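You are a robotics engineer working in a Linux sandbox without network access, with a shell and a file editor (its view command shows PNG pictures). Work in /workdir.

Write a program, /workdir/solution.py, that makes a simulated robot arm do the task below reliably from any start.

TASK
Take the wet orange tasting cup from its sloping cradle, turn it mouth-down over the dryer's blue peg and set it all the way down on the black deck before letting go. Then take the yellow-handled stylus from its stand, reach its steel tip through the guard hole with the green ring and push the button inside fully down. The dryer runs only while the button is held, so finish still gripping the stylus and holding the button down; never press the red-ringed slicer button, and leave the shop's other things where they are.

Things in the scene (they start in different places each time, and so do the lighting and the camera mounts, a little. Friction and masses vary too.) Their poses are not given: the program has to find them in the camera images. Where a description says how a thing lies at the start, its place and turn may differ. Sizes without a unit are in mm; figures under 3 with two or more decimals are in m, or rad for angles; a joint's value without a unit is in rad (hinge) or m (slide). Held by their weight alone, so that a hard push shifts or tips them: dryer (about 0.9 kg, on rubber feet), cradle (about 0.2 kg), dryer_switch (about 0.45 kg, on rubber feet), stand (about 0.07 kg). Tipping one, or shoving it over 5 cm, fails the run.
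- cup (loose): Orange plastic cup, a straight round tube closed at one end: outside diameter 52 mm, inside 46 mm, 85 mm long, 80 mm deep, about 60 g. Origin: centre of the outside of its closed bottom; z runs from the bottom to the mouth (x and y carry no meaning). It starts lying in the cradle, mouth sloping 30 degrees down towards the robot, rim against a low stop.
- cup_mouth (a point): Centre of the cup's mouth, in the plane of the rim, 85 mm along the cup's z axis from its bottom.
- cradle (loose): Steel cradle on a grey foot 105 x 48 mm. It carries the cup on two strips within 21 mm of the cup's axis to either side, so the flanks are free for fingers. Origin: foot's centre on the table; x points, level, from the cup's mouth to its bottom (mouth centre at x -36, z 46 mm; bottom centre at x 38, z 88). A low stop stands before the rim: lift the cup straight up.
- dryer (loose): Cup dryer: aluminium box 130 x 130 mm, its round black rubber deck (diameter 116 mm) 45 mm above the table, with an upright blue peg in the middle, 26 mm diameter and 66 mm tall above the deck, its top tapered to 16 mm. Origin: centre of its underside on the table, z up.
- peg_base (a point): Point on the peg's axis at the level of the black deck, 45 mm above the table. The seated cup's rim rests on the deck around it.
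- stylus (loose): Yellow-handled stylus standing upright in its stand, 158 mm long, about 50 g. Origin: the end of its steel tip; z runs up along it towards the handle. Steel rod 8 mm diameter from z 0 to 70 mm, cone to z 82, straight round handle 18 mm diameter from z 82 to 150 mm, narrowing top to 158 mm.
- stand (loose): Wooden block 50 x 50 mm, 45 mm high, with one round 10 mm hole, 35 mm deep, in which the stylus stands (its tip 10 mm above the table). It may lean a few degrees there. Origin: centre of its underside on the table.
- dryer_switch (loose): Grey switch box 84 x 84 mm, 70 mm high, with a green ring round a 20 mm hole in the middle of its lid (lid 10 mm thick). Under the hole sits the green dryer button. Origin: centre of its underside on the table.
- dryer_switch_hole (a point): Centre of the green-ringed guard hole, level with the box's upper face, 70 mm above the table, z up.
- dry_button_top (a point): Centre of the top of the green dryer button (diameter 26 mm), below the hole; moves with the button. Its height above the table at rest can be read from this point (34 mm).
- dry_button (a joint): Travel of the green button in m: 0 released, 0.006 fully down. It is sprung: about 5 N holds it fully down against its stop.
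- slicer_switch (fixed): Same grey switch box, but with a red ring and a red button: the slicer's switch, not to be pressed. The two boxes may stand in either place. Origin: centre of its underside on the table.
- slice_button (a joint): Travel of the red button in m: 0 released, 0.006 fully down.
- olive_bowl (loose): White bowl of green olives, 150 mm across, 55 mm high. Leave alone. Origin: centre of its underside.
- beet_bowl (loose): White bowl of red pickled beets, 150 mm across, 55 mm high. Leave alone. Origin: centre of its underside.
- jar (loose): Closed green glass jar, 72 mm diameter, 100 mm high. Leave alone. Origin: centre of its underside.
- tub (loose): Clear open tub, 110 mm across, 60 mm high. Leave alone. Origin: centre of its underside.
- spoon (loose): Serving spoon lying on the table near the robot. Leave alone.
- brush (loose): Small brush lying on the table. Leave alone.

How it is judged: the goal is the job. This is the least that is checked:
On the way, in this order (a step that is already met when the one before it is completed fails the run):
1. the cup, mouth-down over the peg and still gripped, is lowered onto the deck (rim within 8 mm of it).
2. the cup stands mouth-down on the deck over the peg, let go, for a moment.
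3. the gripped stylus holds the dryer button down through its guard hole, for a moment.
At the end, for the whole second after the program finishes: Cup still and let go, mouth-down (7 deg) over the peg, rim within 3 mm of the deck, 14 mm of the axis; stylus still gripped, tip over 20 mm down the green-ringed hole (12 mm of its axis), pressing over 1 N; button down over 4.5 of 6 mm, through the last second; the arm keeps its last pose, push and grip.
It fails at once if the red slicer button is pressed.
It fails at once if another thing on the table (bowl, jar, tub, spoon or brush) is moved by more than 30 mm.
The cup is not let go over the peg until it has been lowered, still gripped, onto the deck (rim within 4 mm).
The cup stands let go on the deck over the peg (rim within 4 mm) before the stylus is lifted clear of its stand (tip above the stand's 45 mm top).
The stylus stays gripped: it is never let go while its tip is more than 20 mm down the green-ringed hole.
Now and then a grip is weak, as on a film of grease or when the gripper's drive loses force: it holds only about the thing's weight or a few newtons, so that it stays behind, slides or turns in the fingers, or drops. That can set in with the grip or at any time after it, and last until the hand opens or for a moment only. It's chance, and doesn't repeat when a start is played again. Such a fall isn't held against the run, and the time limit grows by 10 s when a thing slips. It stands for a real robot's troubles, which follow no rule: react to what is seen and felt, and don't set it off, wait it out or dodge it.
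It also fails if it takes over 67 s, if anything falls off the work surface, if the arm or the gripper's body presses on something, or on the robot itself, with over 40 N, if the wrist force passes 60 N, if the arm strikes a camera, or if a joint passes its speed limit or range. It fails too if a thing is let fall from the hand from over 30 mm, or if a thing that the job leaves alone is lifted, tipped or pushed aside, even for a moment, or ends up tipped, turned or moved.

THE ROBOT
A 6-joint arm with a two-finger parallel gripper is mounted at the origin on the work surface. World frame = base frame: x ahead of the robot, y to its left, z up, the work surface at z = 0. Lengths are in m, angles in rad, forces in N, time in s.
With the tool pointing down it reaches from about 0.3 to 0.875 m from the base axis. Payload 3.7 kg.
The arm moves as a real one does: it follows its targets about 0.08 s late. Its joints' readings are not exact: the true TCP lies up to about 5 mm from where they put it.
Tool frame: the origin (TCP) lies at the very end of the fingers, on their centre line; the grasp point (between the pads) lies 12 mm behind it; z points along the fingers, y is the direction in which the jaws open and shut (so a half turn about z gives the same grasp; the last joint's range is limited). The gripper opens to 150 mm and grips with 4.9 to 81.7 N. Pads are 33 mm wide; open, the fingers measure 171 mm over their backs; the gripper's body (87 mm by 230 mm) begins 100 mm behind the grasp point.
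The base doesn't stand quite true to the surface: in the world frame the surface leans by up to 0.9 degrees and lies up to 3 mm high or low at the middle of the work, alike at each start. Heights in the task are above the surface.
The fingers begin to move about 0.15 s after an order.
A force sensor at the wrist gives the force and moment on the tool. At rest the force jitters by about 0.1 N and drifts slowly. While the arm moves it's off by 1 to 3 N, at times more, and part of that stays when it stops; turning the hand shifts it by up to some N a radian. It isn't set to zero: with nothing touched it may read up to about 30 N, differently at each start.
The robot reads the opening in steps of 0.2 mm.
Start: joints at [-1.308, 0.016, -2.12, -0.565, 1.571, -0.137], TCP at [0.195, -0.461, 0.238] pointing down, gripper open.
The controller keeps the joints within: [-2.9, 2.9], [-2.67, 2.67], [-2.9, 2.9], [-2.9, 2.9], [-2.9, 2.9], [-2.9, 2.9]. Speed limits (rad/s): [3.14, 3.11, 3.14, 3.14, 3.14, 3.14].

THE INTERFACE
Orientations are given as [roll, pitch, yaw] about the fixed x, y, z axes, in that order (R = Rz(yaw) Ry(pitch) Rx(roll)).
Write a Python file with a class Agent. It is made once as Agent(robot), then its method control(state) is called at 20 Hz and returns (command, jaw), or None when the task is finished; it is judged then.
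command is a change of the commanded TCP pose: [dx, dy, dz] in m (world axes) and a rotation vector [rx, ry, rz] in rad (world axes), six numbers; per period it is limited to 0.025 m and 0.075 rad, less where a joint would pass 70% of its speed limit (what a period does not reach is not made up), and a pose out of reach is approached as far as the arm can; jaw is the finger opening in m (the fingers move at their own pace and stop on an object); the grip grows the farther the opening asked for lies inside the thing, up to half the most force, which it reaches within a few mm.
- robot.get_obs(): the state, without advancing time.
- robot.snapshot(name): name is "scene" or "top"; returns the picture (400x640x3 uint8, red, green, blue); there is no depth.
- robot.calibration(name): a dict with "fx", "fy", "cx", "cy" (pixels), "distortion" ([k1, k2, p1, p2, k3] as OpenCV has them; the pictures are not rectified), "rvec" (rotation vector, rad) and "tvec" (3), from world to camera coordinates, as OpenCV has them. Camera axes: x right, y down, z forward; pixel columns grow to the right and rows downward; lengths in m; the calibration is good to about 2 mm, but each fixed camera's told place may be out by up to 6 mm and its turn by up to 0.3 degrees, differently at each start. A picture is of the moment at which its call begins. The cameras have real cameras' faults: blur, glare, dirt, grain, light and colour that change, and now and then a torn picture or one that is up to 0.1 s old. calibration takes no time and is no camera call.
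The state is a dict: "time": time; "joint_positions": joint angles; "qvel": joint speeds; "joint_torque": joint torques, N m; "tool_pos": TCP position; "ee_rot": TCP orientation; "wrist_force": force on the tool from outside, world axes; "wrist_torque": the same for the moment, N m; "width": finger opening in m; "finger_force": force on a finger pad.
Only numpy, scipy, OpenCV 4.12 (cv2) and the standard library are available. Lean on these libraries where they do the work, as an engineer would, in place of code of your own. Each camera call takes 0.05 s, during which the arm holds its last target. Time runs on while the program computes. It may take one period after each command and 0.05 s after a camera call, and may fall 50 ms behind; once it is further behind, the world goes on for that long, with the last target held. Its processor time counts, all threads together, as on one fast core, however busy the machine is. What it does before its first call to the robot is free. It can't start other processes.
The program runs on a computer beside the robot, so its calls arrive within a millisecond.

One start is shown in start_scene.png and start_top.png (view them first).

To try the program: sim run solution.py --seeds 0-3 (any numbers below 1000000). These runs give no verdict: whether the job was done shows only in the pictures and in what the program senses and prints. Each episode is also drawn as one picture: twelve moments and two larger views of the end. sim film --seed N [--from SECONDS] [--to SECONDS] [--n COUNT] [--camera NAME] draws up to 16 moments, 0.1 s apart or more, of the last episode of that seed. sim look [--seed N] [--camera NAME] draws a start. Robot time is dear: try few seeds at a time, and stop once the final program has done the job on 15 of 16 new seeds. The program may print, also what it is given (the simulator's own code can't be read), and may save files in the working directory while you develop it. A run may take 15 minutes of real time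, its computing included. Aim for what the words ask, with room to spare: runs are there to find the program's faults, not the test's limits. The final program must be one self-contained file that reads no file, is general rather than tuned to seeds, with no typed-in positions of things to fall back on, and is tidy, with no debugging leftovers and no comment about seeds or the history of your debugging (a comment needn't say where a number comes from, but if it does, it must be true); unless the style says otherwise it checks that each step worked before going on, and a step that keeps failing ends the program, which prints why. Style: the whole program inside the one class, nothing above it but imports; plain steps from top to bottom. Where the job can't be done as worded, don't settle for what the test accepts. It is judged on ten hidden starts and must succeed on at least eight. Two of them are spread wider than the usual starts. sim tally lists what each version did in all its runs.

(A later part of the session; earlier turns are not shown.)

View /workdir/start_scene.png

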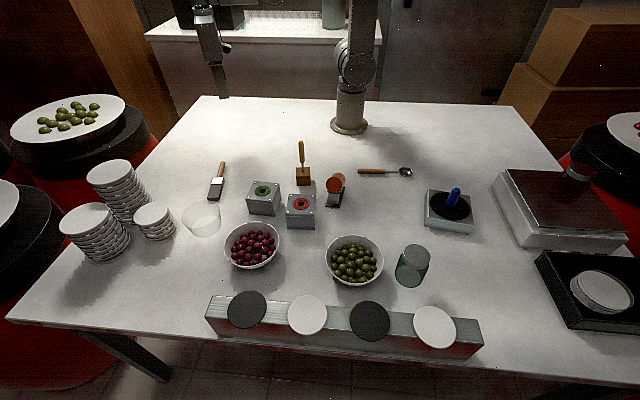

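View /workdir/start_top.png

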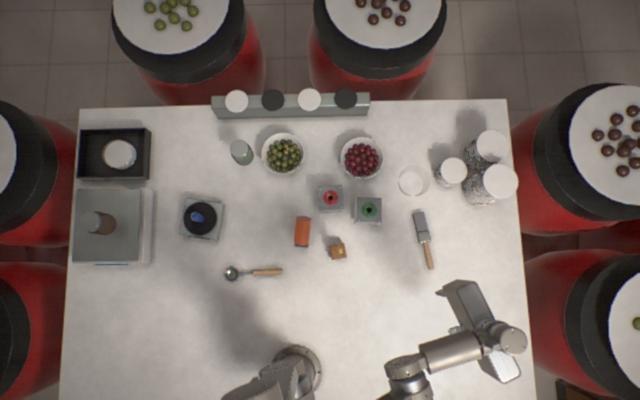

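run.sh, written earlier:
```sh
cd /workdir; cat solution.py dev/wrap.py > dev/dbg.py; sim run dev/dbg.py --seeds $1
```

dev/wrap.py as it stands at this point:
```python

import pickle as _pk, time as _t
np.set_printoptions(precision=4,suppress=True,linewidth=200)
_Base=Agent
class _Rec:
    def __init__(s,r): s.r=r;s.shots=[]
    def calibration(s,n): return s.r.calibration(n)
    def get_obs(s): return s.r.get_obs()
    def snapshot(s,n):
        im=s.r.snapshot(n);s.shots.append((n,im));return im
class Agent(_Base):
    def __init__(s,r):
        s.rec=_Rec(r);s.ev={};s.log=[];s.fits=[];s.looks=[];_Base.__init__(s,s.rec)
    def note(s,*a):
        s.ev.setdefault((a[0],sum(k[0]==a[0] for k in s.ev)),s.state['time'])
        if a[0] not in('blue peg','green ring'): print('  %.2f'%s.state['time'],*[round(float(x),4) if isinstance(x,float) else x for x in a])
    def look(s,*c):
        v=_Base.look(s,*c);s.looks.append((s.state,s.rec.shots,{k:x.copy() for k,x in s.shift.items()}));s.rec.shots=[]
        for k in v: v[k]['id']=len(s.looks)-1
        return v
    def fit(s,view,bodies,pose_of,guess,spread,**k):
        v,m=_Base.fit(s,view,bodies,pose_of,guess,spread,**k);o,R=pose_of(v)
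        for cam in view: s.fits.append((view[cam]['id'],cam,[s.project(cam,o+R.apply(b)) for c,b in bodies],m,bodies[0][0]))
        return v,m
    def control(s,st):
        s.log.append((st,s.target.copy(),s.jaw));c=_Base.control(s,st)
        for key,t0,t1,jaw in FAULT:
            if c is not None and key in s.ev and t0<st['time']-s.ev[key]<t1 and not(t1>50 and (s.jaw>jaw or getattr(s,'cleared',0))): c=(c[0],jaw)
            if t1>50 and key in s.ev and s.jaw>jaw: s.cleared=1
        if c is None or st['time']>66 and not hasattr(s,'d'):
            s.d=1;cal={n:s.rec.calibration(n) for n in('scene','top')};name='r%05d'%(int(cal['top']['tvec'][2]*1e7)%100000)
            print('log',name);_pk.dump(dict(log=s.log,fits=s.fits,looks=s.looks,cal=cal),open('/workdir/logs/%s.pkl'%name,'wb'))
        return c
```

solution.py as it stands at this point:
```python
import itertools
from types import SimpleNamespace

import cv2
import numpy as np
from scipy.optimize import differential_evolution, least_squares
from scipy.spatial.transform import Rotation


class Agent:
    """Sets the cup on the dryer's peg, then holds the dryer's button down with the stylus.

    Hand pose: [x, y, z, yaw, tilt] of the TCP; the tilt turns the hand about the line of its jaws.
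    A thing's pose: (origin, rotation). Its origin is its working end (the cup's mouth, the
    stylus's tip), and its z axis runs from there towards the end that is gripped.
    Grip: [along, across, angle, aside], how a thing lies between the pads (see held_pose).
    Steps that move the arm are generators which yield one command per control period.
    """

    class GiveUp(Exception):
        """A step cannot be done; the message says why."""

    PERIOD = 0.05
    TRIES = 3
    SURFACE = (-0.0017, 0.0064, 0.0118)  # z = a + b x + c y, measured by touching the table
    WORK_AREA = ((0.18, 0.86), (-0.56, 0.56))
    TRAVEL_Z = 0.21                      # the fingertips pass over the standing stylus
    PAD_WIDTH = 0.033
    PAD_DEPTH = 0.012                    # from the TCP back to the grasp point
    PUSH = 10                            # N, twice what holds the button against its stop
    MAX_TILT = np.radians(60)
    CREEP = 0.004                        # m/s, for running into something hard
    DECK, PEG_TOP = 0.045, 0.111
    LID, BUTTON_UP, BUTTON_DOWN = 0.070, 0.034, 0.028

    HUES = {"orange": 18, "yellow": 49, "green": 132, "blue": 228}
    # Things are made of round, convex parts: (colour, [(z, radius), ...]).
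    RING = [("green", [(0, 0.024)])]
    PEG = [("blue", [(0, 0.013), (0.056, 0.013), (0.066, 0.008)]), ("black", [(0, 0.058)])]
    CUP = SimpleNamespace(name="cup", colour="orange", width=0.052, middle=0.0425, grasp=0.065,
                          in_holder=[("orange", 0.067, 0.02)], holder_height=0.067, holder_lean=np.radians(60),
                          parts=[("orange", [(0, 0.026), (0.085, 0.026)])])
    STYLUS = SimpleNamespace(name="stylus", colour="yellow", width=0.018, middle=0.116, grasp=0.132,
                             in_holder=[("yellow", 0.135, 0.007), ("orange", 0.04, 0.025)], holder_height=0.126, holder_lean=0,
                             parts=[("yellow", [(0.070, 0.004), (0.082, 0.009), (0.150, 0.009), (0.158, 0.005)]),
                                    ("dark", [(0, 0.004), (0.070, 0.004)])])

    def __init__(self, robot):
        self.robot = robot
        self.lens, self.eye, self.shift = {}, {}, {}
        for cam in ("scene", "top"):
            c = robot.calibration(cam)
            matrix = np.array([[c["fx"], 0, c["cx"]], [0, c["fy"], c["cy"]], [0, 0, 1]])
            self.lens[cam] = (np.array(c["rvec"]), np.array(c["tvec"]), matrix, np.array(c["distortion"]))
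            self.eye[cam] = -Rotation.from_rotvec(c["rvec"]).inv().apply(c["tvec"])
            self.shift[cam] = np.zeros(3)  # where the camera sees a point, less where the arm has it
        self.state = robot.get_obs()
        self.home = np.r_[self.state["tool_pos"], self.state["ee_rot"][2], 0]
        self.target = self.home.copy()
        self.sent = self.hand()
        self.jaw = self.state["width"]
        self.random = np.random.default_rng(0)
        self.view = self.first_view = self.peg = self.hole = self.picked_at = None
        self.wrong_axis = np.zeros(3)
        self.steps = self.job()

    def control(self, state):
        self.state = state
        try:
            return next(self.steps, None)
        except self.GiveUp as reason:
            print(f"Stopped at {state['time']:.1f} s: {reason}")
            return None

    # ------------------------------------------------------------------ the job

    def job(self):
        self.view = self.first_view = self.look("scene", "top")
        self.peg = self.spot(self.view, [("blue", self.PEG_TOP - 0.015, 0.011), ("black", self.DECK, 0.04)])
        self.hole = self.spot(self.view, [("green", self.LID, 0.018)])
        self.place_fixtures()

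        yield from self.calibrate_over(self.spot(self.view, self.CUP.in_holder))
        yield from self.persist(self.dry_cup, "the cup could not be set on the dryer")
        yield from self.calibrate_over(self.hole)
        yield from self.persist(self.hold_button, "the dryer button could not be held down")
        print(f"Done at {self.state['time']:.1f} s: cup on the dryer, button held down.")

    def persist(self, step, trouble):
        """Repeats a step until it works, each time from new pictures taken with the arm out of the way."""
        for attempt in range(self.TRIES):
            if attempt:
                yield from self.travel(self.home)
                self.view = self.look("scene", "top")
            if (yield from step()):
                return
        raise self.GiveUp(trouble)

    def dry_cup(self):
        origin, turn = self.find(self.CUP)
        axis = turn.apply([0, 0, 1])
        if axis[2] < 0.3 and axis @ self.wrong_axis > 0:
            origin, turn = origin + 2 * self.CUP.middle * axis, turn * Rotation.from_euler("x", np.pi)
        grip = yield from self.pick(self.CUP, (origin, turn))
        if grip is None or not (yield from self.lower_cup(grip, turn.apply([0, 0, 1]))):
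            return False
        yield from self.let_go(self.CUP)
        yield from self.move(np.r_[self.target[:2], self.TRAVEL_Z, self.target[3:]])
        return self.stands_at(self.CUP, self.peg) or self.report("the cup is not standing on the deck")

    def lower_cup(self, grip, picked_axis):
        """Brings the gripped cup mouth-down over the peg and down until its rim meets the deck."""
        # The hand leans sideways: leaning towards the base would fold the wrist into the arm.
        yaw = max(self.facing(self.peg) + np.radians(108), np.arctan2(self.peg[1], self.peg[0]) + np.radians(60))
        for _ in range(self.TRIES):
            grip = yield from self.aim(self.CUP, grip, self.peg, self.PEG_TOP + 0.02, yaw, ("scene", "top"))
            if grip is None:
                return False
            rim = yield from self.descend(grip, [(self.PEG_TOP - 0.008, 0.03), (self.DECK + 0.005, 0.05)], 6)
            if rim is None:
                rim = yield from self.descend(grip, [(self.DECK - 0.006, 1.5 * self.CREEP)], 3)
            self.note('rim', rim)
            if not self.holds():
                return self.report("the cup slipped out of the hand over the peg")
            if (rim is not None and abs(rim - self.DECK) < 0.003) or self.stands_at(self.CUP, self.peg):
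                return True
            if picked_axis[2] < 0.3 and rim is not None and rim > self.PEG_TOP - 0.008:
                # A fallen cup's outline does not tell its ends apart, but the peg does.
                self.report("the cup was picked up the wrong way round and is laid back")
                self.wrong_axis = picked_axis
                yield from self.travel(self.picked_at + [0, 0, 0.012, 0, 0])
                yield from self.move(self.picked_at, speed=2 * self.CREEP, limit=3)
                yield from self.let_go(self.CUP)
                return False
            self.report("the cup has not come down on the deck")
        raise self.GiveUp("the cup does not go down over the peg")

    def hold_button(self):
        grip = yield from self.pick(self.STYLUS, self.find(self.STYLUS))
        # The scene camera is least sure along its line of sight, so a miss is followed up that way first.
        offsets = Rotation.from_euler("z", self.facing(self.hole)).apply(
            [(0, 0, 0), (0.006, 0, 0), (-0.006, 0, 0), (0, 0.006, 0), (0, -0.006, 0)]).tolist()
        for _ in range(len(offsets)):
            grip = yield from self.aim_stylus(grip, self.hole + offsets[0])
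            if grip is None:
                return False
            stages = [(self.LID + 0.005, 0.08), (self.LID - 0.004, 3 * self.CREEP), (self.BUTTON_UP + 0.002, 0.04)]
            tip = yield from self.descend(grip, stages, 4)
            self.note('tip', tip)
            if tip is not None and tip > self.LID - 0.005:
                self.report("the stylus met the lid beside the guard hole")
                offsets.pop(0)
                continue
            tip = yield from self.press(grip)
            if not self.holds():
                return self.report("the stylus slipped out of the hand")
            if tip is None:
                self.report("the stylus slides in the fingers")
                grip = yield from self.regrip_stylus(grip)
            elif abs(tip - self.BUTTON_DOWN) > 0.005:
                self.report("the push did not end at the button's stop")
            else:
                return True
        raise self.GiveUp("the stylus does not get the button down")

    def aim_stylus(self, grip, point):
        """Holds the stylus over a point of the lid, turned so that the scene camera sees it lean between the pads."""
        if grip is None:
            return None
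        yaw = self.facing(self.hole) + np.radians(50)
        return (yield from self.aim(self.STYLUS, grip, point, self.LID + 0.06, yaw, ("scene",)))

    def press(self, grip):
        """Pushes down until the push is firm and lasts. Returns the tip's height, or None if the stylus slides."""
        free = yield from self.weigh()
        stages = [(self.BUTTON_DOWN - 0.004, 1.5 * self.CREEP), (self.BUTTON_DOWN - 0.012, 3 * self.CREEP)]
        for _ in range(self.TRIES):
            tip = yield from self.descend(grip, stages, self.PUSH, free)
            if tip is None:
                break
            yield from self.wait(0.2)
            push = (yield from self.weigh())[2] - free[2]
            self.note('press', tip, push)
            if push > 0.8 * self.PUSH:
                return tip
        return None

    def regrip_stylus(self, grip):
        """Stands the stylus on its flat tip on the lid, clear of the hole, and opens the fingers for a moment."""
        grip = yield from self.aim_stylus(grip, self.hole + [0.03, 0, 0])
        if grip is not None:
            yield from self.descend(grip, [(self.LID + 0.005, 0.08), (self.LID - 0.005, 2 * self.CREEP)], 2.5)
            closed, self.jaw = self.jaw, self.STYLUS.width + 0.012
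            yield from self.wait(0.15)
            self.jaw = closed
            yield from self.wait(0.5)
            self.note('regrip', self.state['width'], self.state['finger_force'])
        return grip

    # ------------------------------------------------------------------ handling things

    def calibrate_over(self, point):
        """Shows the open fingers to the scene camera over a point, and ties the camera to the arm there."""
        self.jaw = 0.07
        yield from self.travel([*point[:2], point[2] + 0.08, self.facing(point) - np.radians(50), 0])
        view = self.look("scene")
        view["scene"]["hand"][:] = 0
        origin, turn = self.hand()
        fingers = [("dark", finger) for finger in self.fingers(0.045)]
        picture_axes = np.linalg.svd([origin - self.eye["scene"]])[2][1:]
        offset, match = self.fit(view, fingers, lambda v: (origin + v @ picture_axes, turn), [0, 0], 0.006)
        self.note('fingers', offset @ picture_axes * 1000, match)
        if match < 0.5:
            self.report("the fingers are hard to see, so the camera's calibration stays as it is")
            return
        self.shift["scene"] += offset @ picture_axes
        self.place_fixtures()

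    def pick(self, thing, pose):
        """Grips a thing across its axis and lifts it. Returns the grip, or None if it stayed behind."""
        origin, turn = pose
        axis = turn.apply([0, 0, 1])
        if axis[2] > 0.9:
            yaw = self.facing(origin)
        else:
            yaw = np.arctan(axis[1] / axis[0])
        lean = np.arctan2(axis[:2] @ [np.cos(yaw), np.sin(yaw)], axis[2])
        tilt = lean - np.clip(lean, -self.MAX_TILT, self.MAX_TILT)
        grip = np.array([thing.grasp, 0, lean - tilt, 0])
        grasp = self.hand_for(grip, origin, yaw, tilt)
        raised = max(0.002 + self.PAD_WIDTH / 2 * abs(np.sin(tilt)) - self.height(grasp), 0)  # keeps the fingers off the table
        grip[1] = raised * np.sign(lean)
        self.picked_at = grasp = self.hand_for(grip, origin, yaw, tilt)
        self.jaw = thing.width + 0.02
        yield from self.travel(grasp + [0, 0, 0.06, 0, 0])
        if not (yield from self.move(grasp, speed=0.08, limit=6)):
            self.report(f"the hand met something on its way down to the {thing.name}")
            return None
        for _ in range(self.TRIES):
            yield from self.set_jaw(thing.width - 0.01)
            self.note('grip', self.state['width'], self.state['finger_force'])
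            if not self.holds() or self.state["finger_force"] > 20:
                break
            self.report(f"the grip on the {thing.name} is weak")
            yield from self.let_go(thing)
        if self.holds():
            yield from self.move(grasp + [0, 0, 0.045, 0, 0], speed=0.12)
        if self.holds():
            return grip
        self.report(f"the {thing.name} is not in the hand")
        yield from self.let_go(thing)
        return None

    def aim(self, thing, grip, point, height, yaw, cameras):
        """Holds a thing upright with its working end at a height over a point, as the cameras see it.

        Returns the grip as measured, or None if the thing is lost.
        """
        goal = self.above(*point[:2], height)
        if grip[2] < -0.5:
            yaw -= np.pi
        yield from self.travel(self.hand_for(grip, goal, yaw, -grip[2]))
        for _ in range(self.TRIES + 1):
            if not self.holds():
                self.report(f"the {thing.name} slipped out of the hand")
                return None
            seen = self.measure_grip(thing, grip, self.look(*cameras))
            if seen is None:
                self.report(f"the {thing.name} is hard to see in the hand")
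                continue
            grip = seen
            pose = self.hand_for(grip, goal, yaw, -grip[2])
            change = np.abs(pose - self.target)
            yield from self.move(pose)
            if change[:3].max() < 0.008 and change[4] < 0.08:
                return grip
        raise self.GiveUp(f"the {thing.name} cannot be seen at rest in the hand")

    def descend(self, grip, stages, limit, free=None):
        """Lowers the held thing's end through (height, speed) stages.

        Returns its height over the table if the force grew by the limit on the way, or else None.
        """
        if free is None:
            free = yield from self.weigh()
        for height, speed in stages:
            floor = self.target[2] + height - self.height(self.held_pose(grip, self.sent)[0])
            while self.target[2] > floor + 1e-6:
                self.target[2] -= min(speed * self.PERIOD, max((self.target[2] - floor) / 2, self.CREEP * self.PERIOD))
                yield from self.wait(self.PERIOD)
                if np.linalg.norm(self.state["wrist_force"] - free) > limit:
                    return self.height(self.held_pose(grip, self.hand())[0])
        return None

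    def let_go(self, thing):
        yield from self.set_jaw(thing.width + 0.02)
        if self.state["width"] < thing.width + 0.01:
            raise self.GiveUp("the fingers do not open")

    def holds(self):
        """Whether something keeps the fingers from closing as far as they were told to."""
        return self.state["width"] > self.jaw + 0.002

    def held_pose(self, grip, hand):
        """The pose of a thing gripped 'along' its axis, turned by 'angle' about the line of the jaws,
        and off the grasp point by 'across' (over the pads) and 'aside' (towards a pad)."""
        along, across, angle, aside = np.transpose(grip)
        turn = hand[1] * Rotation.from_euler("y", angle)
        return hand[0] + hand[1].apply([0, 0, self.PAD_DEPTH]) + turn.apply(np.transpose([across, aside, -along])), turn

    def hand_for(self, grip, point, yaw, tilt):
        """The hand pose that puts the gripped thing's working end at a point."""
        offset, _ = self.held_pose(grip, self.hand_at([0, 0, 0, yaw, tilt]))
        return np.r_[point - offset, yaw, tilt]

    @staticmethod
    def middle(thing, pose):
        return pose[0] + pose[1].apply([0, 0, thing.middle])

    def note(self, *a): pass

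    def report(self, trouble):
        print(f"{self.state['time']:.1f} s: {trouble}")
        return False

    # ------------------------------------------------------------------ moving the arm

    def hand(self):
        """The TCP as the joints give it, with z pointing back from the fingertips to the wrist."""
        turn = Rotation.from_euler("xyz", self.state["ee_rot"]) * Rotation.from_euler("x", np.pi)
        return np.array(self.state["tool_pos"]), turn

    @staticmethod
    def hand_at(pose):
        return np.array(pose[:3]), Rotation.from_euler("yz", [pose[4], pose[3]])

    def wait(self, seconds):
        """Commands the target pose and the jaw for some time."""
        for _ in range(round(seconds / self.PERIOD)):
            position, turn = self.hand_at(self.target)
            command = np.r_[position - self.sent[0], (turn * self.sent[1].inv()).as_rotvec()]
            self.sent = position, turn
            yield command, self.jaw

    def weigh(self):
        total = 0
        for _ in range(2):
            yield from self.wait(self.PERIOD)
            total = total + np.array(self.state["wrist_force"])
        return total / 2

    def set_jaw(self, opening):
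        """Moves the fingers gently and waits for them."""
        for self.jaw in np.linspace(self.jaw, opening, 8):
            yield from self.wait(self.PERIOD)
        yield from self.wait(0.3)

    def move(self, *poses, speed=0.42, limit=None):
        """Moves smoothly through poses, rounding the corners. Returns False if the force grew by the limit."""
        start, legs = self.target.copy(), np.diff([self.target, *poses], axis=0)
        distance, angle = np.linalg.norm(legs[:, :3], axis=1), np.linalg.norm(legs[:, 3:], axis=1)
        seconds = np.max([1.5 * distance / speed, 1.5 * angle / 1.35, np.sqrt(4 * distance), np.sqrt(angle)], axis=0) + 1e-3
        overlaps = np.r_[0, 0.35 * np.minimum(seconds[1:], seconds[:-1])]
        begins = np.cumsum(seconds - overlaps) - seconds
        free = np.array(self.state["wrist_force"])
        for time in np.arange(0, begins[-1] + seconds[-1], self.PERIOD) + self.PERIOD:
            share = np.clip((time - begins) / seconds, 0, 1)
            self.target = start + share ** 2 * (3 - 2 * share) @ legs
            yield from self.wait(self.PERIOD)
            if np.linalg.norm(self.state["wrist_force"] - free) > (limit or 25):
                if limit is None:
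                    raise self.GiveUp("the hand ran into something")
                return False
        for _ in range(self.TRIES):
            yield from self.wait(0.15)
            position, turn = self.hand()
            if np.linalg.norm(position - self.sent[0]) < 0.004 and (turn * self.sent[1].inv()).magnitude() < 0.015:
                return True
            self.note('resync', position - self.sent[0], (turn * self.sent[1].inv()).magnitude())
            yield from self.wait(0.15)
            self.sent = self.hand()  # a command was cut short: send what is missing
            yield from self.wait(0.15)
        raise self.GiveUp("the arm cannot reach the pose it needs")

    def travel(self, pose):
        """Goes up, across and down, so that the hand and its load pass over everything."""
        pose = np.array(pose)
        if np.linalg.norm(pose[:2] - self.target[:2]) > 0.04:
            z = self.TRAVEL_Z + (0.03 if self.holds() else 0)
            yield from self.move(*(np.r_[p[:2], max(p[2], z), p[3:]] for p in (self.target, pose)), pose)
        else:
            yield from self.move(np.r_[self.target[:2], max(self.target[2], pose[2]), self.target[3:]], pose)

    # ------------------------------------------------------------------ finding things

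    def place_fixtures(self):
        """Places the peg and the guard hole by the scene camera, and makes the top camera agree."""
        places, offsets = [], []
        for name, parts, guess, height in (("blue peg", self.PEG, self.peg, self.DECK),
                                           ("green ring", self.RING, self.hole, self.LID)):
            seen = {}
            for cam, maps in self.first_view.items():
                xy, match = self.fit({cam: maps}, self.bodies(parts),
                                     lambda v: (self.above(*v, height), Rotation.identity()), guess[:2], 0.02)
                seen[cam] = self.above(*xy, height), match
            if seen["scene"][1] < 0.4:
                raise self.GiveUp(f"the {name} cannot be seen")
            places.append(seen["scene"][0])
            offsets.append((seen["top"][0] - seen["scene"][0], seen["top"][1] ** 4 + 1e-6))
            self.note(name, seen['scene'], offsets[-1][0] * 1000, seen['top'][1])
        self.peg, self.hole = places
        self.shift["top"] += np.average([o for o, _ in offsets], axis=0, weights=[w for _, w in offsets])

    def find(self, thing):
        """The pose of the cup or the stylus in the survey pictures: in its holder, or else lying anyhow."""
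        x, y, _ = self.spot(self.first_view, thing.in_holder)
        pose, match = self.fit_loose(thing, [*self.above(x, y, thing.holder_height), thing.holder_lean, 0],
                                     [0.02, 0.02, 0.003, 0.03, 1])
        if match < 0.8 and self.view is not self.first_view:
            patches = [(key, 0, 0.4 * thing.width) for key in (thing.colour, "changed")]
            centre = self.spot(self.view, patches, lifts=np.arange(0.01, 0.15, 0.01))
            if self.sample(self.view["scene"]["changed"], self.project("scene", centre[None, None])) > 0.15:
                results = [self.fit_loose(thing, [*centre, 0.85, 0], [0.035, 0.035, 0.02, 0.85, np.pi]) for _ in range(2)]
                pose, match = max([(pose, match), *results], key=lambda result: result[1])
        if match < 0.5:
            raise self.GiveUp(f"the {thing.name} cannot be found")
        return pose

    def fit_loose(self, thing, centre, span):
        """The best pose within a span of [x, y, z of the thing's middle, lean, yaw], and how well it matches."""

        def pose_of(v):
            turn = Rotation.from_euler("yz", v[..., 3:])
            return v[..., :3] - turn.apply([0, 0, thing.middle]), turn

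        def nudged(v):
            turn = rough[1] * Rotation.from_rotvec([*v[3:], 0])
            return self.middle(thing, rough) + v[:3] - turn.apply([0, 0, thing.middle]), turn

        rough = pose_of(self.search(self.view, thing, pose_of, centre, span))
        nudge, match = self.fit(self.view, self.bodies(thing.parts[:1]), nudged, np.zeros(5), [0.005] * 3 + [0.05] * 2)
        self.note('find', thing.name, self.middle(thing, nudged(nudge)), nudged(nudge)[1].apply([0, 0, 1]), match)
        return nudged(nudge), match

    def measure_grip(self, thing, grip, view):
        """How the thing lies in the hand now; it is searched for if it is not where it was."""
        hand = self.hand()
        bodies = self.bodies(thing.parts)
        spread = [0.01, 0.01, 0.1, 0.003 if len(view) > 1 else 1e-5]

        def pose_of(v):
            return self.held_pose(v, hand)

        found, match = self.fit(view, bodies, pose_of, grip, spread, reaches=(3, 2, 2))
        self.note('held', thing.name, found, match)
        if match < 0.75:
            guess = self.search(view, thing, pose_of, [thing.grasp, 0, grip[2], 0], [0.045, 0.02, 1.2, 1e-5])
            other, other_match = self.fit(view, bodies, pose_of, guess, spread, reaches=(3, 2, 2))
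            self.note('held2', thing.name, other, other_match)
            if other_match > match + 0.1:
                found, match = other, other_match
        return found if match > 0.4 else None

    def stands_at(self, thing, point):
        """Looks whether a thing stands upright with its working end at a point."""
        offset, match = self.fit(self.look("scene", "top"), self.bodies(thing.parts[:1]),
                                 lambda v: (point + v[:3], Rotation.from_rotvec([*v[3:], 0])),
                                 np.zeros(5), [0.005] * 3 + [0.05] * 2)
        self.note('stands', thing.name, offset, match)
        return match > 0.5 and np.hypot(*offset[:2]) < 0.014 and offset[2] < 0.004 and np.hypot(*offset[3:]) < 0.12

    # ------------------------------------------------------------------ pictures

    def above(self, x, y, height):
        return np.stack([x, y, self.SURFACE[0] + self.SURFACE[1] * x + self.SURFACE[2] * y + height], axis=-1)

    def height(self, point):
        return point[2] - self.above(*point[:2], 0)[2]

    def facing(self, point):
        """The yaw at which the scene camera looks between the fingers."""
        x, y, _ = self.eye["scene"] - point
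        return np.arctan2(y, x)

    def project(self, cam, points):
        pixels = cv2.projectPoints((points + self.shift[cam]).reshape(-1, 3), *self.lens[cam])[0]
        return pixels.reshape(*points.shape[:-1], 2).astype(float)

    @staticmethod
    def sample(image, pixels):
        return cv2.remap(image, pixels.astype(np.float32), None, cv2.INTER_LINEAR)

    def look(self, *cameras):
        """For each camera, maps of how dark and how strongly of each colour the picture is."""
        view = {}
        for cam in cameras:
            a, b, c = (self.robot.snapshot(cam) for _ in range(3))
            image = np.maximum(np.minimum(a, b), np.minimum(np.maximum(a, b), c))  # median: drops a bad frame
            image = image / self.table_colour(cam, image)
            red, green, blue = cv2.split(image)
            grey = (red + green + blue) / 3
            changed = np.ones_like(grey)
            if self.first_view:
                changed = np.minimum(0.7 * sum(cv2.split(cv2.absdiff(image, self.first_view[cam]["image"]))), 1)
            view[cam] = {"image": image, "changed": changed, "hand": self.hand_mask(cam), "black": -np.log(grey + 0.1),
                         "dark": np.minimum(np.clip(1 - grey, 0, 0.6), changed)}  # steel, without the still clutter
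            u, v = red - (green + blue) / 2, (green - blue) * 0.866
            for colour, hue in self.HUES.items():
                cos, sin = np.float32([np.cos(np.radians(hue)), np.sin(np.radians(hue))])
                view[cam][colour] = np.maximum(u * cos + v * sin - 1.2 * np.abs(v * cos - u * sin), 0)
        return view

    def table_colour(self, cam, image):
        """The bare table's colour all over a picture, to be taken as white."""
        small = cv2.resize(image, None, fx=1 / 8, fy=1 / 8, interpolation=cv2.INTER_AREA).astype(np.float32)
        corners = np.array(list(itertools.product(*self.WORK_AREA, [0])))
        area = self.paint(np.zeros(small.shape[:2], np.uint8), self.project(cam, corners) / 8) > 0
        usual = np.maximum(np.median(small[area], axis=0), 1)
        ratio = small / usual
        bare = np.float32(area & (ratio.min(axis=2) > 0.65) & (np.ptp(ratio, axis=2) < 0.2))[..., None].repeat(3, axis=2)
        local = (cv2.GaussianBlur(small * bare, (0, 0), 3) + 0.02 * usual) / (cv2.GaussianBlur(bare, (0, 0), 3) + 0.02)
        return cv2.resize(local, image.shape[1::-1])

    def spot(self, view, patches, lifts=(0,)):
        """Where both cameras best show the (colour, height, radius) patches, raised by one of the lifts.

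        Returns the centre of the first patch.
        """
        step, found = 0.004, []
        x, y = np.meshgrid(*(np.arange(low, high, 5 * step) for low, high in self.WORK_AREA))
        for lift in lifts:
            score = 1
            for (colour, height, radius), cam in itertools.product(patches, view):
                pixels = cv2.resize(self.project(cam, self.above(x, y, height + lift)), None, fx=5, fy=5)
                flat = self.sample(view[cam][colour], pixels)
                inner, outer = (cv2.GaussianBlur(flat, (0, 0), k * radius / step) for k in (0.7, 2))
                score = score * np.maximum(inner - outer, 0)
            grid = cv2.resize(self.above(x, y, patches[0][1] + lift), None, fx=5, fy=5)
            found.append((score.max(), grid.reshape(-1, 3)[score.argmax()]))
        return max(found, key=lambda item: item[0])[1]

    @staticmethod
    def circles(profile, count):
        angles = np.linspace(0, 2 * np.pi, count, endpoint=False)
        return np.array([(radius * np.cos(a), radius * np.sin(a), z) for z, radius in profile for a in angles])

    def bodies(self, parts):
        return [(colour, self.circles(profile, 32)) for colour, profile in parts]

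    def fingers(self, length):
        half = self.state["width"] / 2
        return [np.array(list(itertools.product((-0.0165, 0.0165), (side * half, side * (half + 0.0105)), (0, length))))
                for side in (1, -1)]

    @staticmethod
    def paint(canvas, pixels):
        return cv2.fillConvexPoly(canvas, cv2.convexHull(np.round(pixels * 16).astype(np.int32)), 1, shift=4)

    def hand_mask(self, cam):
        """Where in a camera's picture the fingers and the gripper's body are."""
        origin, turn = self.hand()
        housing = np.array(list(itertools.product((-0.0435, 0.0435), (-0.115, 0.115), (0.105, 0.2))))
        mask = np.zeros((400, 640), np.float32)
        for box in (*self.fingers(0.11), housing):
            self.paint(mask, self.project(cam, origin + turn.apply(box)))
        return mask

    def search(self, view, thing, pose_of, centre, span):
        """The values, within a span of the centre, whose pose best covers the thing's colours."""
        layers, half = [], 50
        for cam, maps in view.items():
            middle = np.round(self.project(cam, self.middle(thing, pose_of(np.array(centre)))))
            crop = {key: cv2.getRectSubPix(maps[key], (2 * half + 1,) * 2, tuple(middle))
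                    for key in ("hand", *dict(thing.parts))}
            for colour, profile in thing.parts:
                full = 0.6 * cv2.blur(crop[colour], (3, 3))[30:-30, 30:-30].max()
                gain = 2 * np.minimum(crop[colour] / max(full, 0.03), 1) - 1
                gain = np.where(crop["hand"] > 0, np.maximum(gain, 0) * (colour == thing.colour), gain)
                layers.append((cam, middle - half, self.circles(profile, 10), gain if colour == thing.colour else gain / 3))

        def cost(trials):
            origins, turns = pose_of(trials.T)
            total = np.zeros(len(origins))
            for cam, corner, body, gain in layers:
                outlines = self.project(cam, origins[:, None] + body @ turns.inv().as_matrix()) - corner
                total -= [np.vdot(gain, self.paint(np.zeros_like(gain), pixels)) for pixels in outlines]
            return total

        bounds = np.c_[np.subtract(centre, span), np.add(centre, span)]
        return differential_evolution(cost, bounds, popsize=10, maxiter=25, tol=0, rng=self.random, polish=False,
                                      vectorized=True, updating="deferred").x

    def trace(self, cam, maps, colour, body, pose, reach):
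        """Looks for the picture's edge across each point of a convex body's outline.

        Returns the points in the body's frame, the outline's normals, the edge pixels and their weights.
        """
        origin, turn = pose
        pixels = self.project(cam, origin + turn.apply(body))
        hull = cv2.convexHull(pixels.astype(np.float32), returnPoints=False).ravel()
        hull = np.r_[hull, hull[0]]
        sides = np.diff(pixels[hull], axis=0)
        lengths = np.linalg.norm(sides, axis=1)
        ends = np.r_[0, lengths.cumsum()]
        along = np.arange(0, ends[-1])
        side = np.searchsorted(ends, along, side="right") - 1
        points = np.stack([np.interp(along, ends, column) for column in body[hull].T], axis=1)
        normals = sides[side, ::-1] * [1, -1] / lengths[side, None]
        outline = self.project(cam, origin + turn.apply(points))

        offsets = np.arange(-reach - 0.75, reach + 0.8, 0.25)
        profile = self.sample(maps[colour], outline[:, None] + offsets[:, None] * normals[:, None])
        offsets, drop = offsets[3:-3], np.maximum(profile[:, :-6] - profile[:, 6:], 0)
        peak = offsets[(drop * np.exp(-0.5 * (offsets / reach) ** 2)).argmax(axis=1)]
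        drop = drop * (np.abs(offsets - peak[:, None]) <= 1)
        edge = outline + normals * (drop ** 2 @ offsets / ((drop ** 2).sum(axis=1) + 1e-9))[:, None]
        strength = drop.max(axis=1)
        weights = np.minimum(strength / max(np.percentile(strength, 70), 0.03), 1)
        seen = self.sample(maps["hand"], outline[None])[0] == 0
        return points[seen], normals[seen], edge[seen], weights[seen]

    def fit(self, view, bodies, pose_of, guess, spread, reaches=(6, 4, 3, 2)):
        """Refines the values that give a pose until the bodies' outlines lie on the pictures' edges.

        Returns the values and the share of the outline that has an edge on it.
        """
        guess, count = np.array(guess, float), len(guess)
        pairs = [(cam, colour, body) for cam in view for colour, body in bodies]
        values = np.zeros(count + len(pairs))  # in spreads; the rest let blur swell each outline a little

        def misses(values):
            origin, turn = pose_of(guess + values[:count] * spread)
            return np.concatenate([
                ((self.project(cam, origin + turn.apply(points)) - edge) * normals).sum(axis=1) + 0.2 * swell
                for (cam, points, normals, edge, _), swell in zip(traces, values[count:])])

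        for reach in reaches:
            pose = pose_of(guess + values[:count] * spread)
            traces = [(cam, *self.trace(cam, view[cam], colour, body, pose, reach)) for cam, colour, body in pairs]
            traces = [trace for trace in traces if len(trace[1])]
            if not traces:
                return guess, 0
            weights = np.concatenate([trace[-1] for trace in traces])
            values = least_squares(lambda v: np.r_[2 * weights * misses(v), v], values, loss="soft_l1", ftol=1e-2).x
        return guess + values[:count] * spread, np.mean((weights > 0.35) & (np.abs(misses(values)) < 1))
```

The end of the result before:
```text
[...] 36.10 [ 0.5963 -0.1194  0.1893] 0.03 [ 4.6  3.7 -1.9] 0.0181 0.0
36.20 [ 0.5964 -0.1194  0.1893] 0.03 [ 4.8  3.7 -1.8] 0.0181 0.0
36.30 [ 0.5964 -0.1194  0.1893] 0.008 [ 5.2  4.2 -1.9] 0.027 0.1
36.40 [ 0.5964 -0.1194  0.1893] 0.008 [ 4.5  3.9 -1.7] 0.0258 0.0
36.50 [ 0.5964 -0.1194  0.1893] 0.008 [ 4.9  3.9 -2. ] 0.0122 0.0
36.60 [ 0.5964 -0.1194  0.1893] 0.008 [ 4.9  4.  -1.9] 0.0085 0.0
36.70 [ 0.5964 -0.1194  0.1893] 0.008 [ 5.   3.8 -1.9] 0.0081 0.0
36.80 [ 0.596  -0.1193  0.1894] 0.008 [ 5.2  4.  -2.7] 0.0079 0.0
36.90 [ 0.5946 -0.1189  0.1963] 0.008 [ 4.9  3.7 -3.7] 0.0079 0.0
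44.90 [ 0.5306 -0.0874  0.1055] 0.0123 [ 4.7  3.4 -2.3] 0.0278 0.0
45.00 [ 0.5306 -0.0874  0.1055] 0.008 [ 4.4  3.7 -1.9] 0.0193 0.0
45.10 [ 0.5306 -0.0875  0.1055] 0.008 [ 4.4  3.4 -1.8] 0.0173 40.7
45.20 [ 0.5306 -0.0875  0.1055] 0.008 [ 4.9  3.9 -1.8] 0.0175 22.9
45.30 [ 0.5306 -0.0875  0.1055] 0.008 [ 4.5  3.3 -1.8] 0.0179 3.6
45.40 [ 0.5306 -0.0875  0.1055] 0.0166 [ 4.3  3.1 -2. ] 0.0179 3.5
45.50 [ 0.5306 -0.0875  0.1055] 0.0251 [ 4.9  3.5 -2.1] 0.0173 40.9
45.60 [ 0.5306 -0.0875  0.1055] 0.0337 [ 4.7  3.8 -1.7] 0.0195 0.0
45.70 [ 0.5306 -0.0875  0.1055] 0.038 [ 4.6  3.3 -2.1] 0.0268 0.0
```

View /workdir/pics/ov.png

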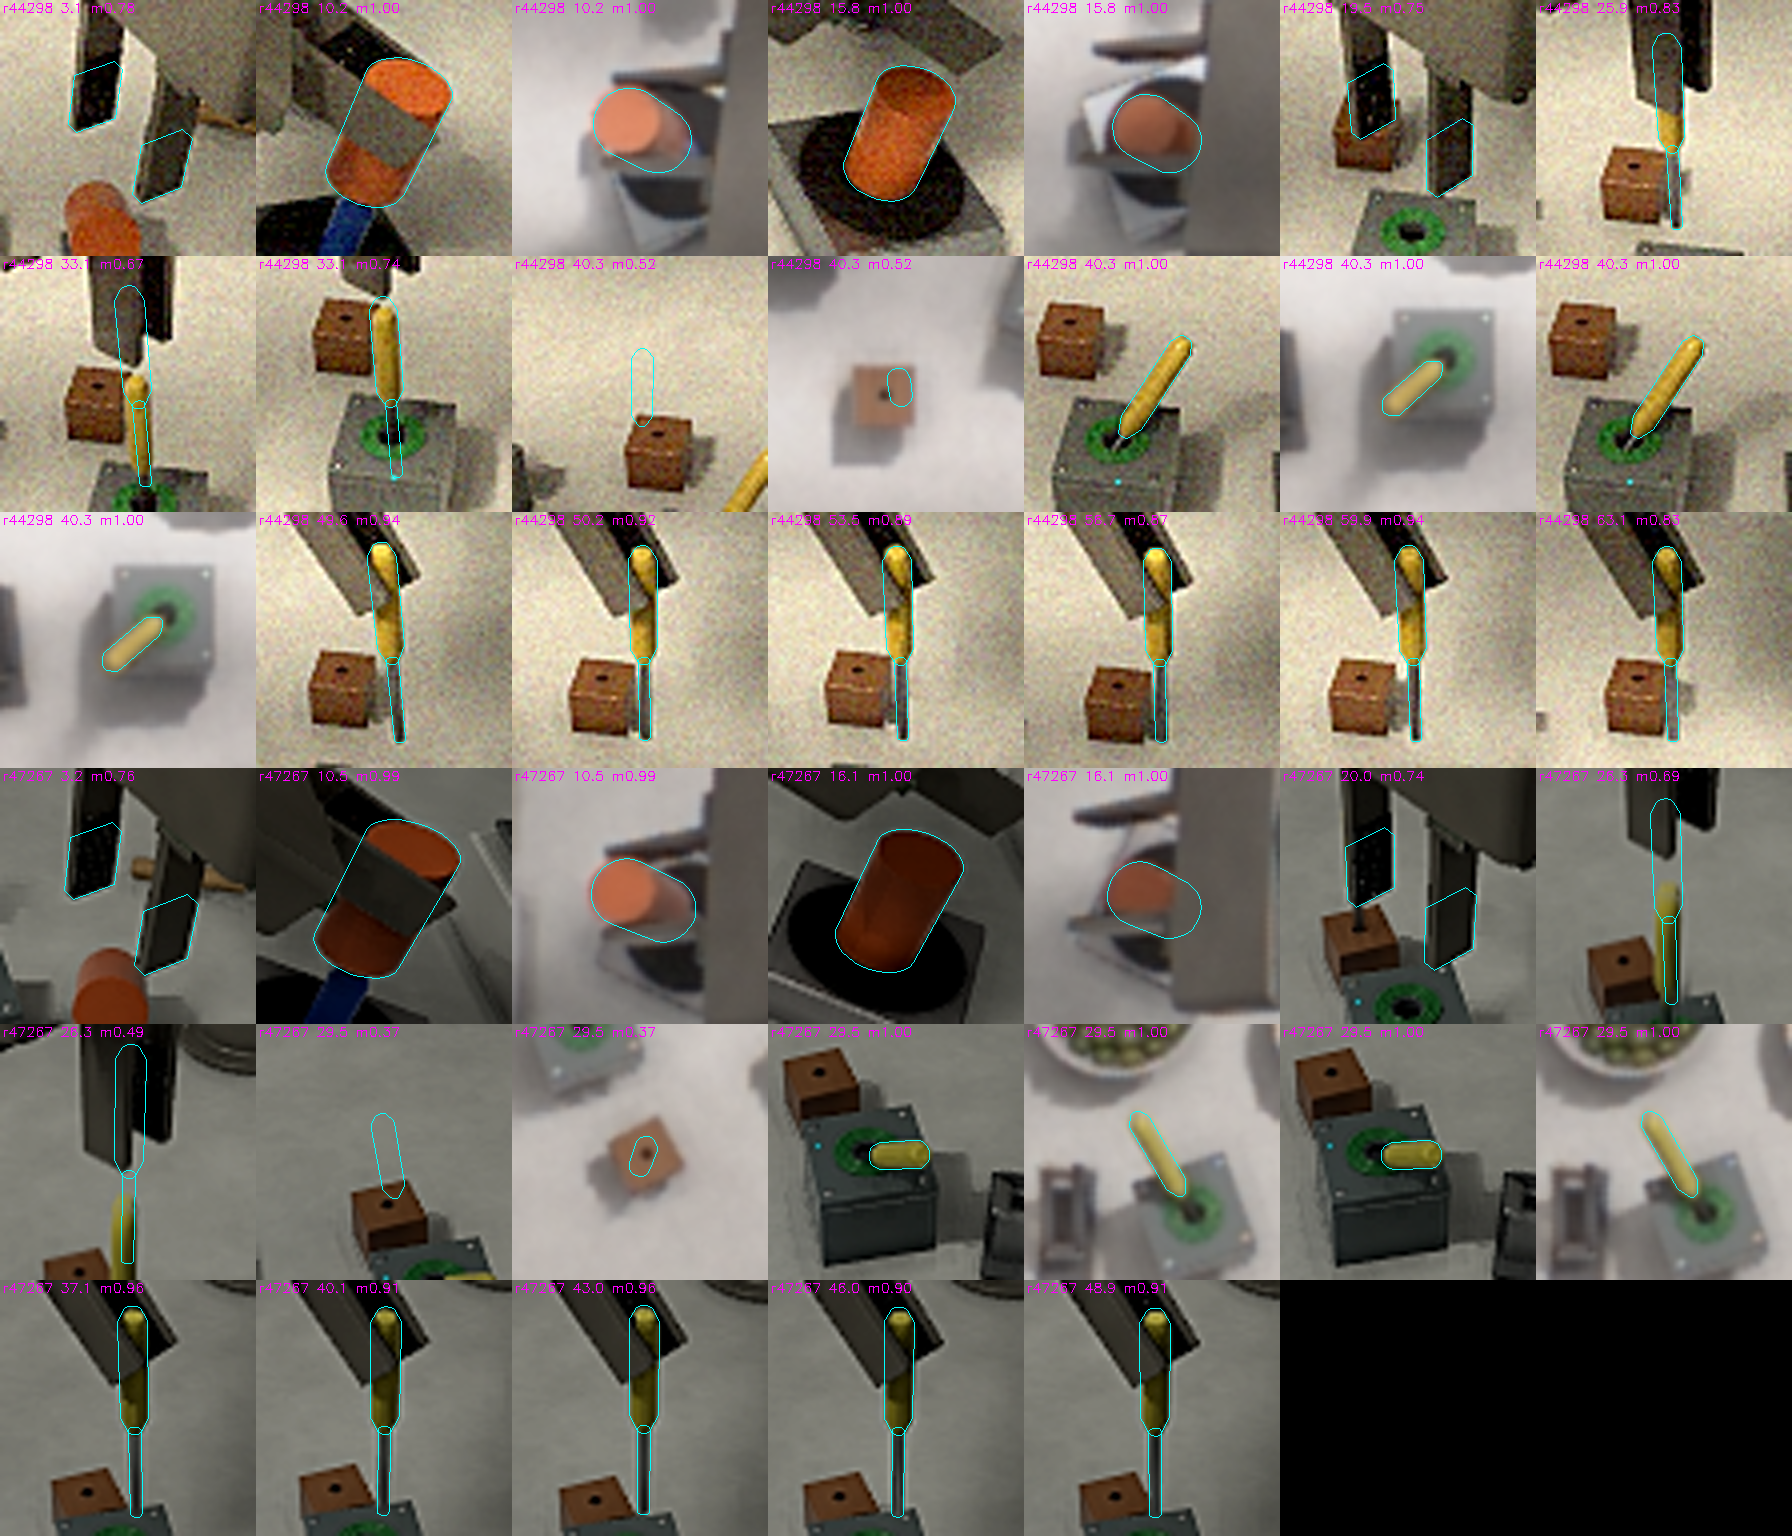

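```bash
cd /workdir; python3 - <<'E'
exec(open('dev/ed.py').read())
# fixtures from the newest survey
between("    def place_fixtures","    def find(",'''    def place_fixtures(self):
        """Places the peg and the guard hole by the scene camera, and makes the top camera agree."""
        self.peg, peg_offset = self.locate("blue peg", self.PEG, self.DECK,
                                           [("blue", self.PEG_TOP - 0.015, 0.011), ("black", self.DECK, 0.04)])
        self.hole, hole_offset = self.locate("green ring", self.RING, self.LID, [("green", self.LID, 0.018)])
        self.shift["top"] += (peg_offset + hole_offset) / 2

    def locate(self, name, parts, height, patches):
        """Where the scene camera sees an upright thing of known height, and how far off the top camera sees it."""
        def pose_of(v):
            return self.above(*v, height), Rotation.identity()

        for view, enough in ((self.view, 0.7), (self.first_view, 0.4)):
            guess = self.spot(view, patches)[:2]
            (scene, match), (top, top_match) = (
                self.fit({cam: view[cam]}, self.bodies(parts), pose_of, guess, 0.02) for cam in ("scene", "top"))
            self.note(name, scene, match, top - scene, top_match)
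            if match > enough and top_match > enough and np.linalg.norm(top - scene) < 0.03:
                return self.above(*scene, height), np.r_[top - scene, 0]
        raise self.GiveUp(f"the {name} cannot be seen")

''')
between("        self.peg = self.spot(self.view","        self.place_fixtures()","")
rep('''                self.view = self.look("scene", "top")
''','''                self.view = yield from self.look("scene", "top")
                self.place_fixtures()
''')
rep('self.view = self.first_view = self.look(','self.view = self.first_view = yield from self.look(')
rep('view = self.look("scene")','view = yield from self.look("scene")')
rep('seen = self.measure_grip(thing, grip, self.look(*cameras))','seen = self.measure_grip(thing, grip, (yield from self.look(*cameras)))')
rep('return self.stands_at(self.CUP, self.peg) or','return (yield from self.cup_is_seated()) or')
rep('or self.stands_at(self.CUP, self.peg):','or (yield from self.cup_is_seated()):')
between("    def stands_at","        return match > 0.5",'''    def cup_is_seated(self):
        """Looks whether the cup stands upright over the peg with its rim on the deck."""
        view = yield from self.look("scene", "top")
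        offset, match = self.fit(view, self.bodies(self.CUP.parts),
                                 lambda v: (self.peg + v[:3], Rotation.from_rotvec([*v[3:], 0])),
                                 np.zeros(5), [0.005] * 3 + [0.05] * 2)
        self.note('stands', offset, match)
''')
rep('''        view = {}
        for cam in cameras:
            a, b, c = (self.robot.snapshot(cam) for _ in range(3))
''','''        yield from self.wait(0.15)  # lets the arm come to rest
        frames = {cam: [self.robot.snapshot(cam) for _ in range(3)] for cam in cameras}
        self.state = self.robot.get_obs()
        view = {}
        for cam, (a, b, c) in frames.items():
''')
rep("if axis[2] > 0.9:","if axis[2] > 0.98:")
rep('''            yield from self.move(grasp + [0, 0, 0.045, 0, 0], speed=0.12)
''','''            slanting = thing is self.STYLUS and 0.4 < axis[2] < 0.98  # fallen into a hole: drawn out lengthwise
            yield from self.move(grasp + np.r_[0.07 * axis if slanting else [0, 0, 0.045], 0, 0], speed=0.12)
''')
rep('''                return False
            stages = [(self.LID + 0.005, 0.08), (self.LID - 0.004''','''                return False
            if self.state["finger_force"] < self.FIRM_GRIP:
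                self.report("the grip on the stylus has gone weak")
                grip = yield from self.regrip_stylus(grip)
                continue
            stages = [(self.LID + 0.005, 0.08), (self.LID - 0.004''')
rep('self.state["finger_force"] > 20','self.state["finger_force"] > self.FIRM_GRIP')
rep("    MAX_TILT =","    FIRM_GRIP = 20                       # N on a pad, half of what a sound grip gives\n    MAX_TILT =")
rep("np.radians(60))\n        for _ in range(self.TRIES):\n            grip = yield from self.aim(self.CUP","np.radians(64))\n        for _ in range(self.TRIES):\n            grip = yield from self.aim(self.CUP")
rep("(self.DECK + 0.005, 0.05)], 6)","(self.DECK + 0.005, 0.05)], 4)")
save()
w=open('dev/wrap.py').read().replace("v=_Base.look(s,*c)","v=yield from _Base.look(s,*c)");open('dev/wrap.py','w').write(w)
E
python3 - <<'E'
import pickle,numpy as np,glob
for f in sorted(glob.glob('/workdir/logs/*')):
    L=pickle.load(open(f,'rb'))['log'];T=np.array([l[1] for l in L]);F=np.array([l[0]['wrist_force'] for l in L]);out=[]
    d=np.diff(T,axis=0);down=(np.abs(d[:,[0,1,3,4]]).max(1)<1e-9)&(d[:,2]<0)
    from scipy.ndimage import label
    lab,n=label(down)
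    for k in range(1,n+1):
        i=np.where(lab==k)[0]
        if len(i)>15: out.append('%.1f@%d'%(np.linalg.norm(F[i[:-4]]-F[i[0]-1:i[0]+1].mean(0),axis=1).max(),L[i[0]][0]['time']))
    print(f[-10:],out[:7])
E
sh dev/run.sh 17-18 "(('tip',0),0,99,0.0178)"
```

```text
r21402.pkl ['1.6@6', '1.4@13', '1.4@25', '1.4@30', '4.6@34']
r21508.pkl ['1.1@4', '1.1@10', '1.2@20', '1.7@25', '5.1@28']
r26459.pkl ['1.2@4', '0.8@8', '1.3@11', '1.0@14']
r44298.pkl ['1.2@4', '1.1@10', '0.7@13', '1.0@21', '1.4@26', '1.1@29', '1.8@33']
r47267.pkl ['1.2@4', '1.3@11', '0.6@13', '1.6@22', '1.6@32', '1.4@37', '1.6@40']
r50773.pkl ['0.9@4', '1.2@10', '0.5@13', '1.5@21', '1.7@26', '1.8@29', '2.1@40']
r51724.pkl ['1.0@3', '1.0@10', '0.7@13', '1.5@21', '2.0@26', '4.8@29']
r52437.pkl ['1.8@4', '1.0@10', '1.6@21', '1.2@26', '4.2@29']
r59922.pkl ['1.0@4', '1.2@17']
r64638.pkl ['1.0@4', '1.2@10', '0.5@13', '1.3@21', '1.2@32', '1.4@37', '4.3@40']
r70642.pkl ['1.4@5', '1.2@11', '0.7@13', '1.1@22', '1.6@27', '4.7@29']
r83346.pkl ['1.1@4', '1.3@11', '0.5@14', '1.1@22', '1.5@27', '4.4@30']
r85230.pkl ['0.9@4', '1.1@10', '1.5@13', '1.5@21', '1.6@26', '4.9@29']
r86655.pkl ['1.2@4', '1.1@10', '0.8@13', '1.1@21', '1.8@26', '4.2@29']
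r88057.pkl ['1.3@4', '1.1@11', '1.1@22', '1.2@27', '4.7@30']
r99031.pkl ['1.8@5', '1.2@13', '0.9@15', '1.6@26', '1.9@31', '4.8@35']
seed 17: ran (45.85 s, 0.45 s of it while the program computed)
  peaks (forces smoothed over 0.04 s; joint_speed as a share of its limit): {'wrist_N': 11.83, 'joint_speed': 0.47}
  printed:
      3.45 fingers [ 1.1989  4.1625 -1.8022] 0.787
      3.45 find cup [ 0.5657 -0.0567  0.0663] [ 0.8621 -0.0886  0.4989] 1.0
      6.61 grip 0.0522 40.8473
      10.91 held cup [ 0.063  -0.0028  1.0074 -0.0009] 0.9677
      14.81 rim 0.0455
      16.76 stands [-0.0002 -0.0011  0.0007  0.0218  0.0211] 0.9675
      20.51 fingers [ 0.1997 -0.2324 -0.1675] 0.7642
      20.51 find stylus [ 0.4493 -0.1073  0.1271] [-0.0061 -0.0107  0.9999] 1.0
      24.45 grip 0.0171 40.8495
      27.10 held stylus [ 0.1341 -0.002  -0.0058  0.    ] 0.9595
      30.25 tip None
    33.1 s: the stylus slides in the fingers
      34.55 held stylus [ 0.1238 -0.0021 -0.0052  0.    ] 0.9577
      35.25 held stylus [ 0.1247 -0.0024 -0.0079  0.    ] 0.942
      38.10 regrip 0.0171 40.8466
      39.30 held stylus [ 0.1227 -0.0039 -0.0188  0.    ] 0.9559
      42.45 tip None
      44.55 press 0.0276 11.7764
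    Done at 44.5 s: cup on the dryer, button held down.
    log r53014
seed 18: ran (52.38 s, 0.48 s of it while the program computed)
  peaks (forces smoothed over 0.04 s; joint_speed as a share of its limit): {'wrist_N': 11.33, 'joint_speed': 0.48}
  printed:
      3.92 fingers [ 3.4653  6.2593 -2.7653] 0.7568
      3.92 find cup [0.6319 0.0662 0.0692] [0.845  0.1369 0.5169] 1.0
      7.54 grip 0.0522 40.8499
      11.59 held cup [ 0.0636 -0.0042  1.0269 -0.0012] 0.9706
      15.29 rim 0.0461
      17.24 stands [-0.0002  0.0007 -0.      0.0091 -0.0083] 0.8056
      21.09 fingers [ 0.2544  0.0634 -0.2802] 0.6667
      21.09 find stylus [ 0.4592 -0.1156  0.1246] [ 0.0199 -0.0034  0.9998] 1.0
      25.08 grip 0.0171 40.8441
      27.63 held stylus [ 0.1351 -0.0007  0.0101 -0.    ] 0.8378
      30.78 tip None
    33.7 s: the stylus slides in the fingers
      35.08 held stylus [ 0.1211 -0.0024 -0.0252 -0.    ] 0.8261
      35.78 held stylus [ 0.1204 -0.0013 -0.0163  0.    ] 0.9375
      38.73 regrip 0.0171 40.8486
      39.93 held stylus [ 0.1178 -0.0021  0.0046  0.    ] 0.9508
    40.2 s: the grip on the stylus has gone weak
      41.08 held stylus [ 0.1181 -0.005  -0.0419  0.    ] 0.9355
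      44.48 regrip 0.0171 40.8501
      45.68 held stylus [ 0.1142 -0.0039 -0.0108  0.    ] 0.8571
      48.88 tip None
      51.08 press 0.0271 11.5046
    Done at 51.1 s: cup on the dryer, button held down.
    log r44919
seed 17 drawn, picture: /workdir/pics/film_54_17.png
seed 18 drawn, picture: /workdir/pics/film_54_18.png
2 run
```

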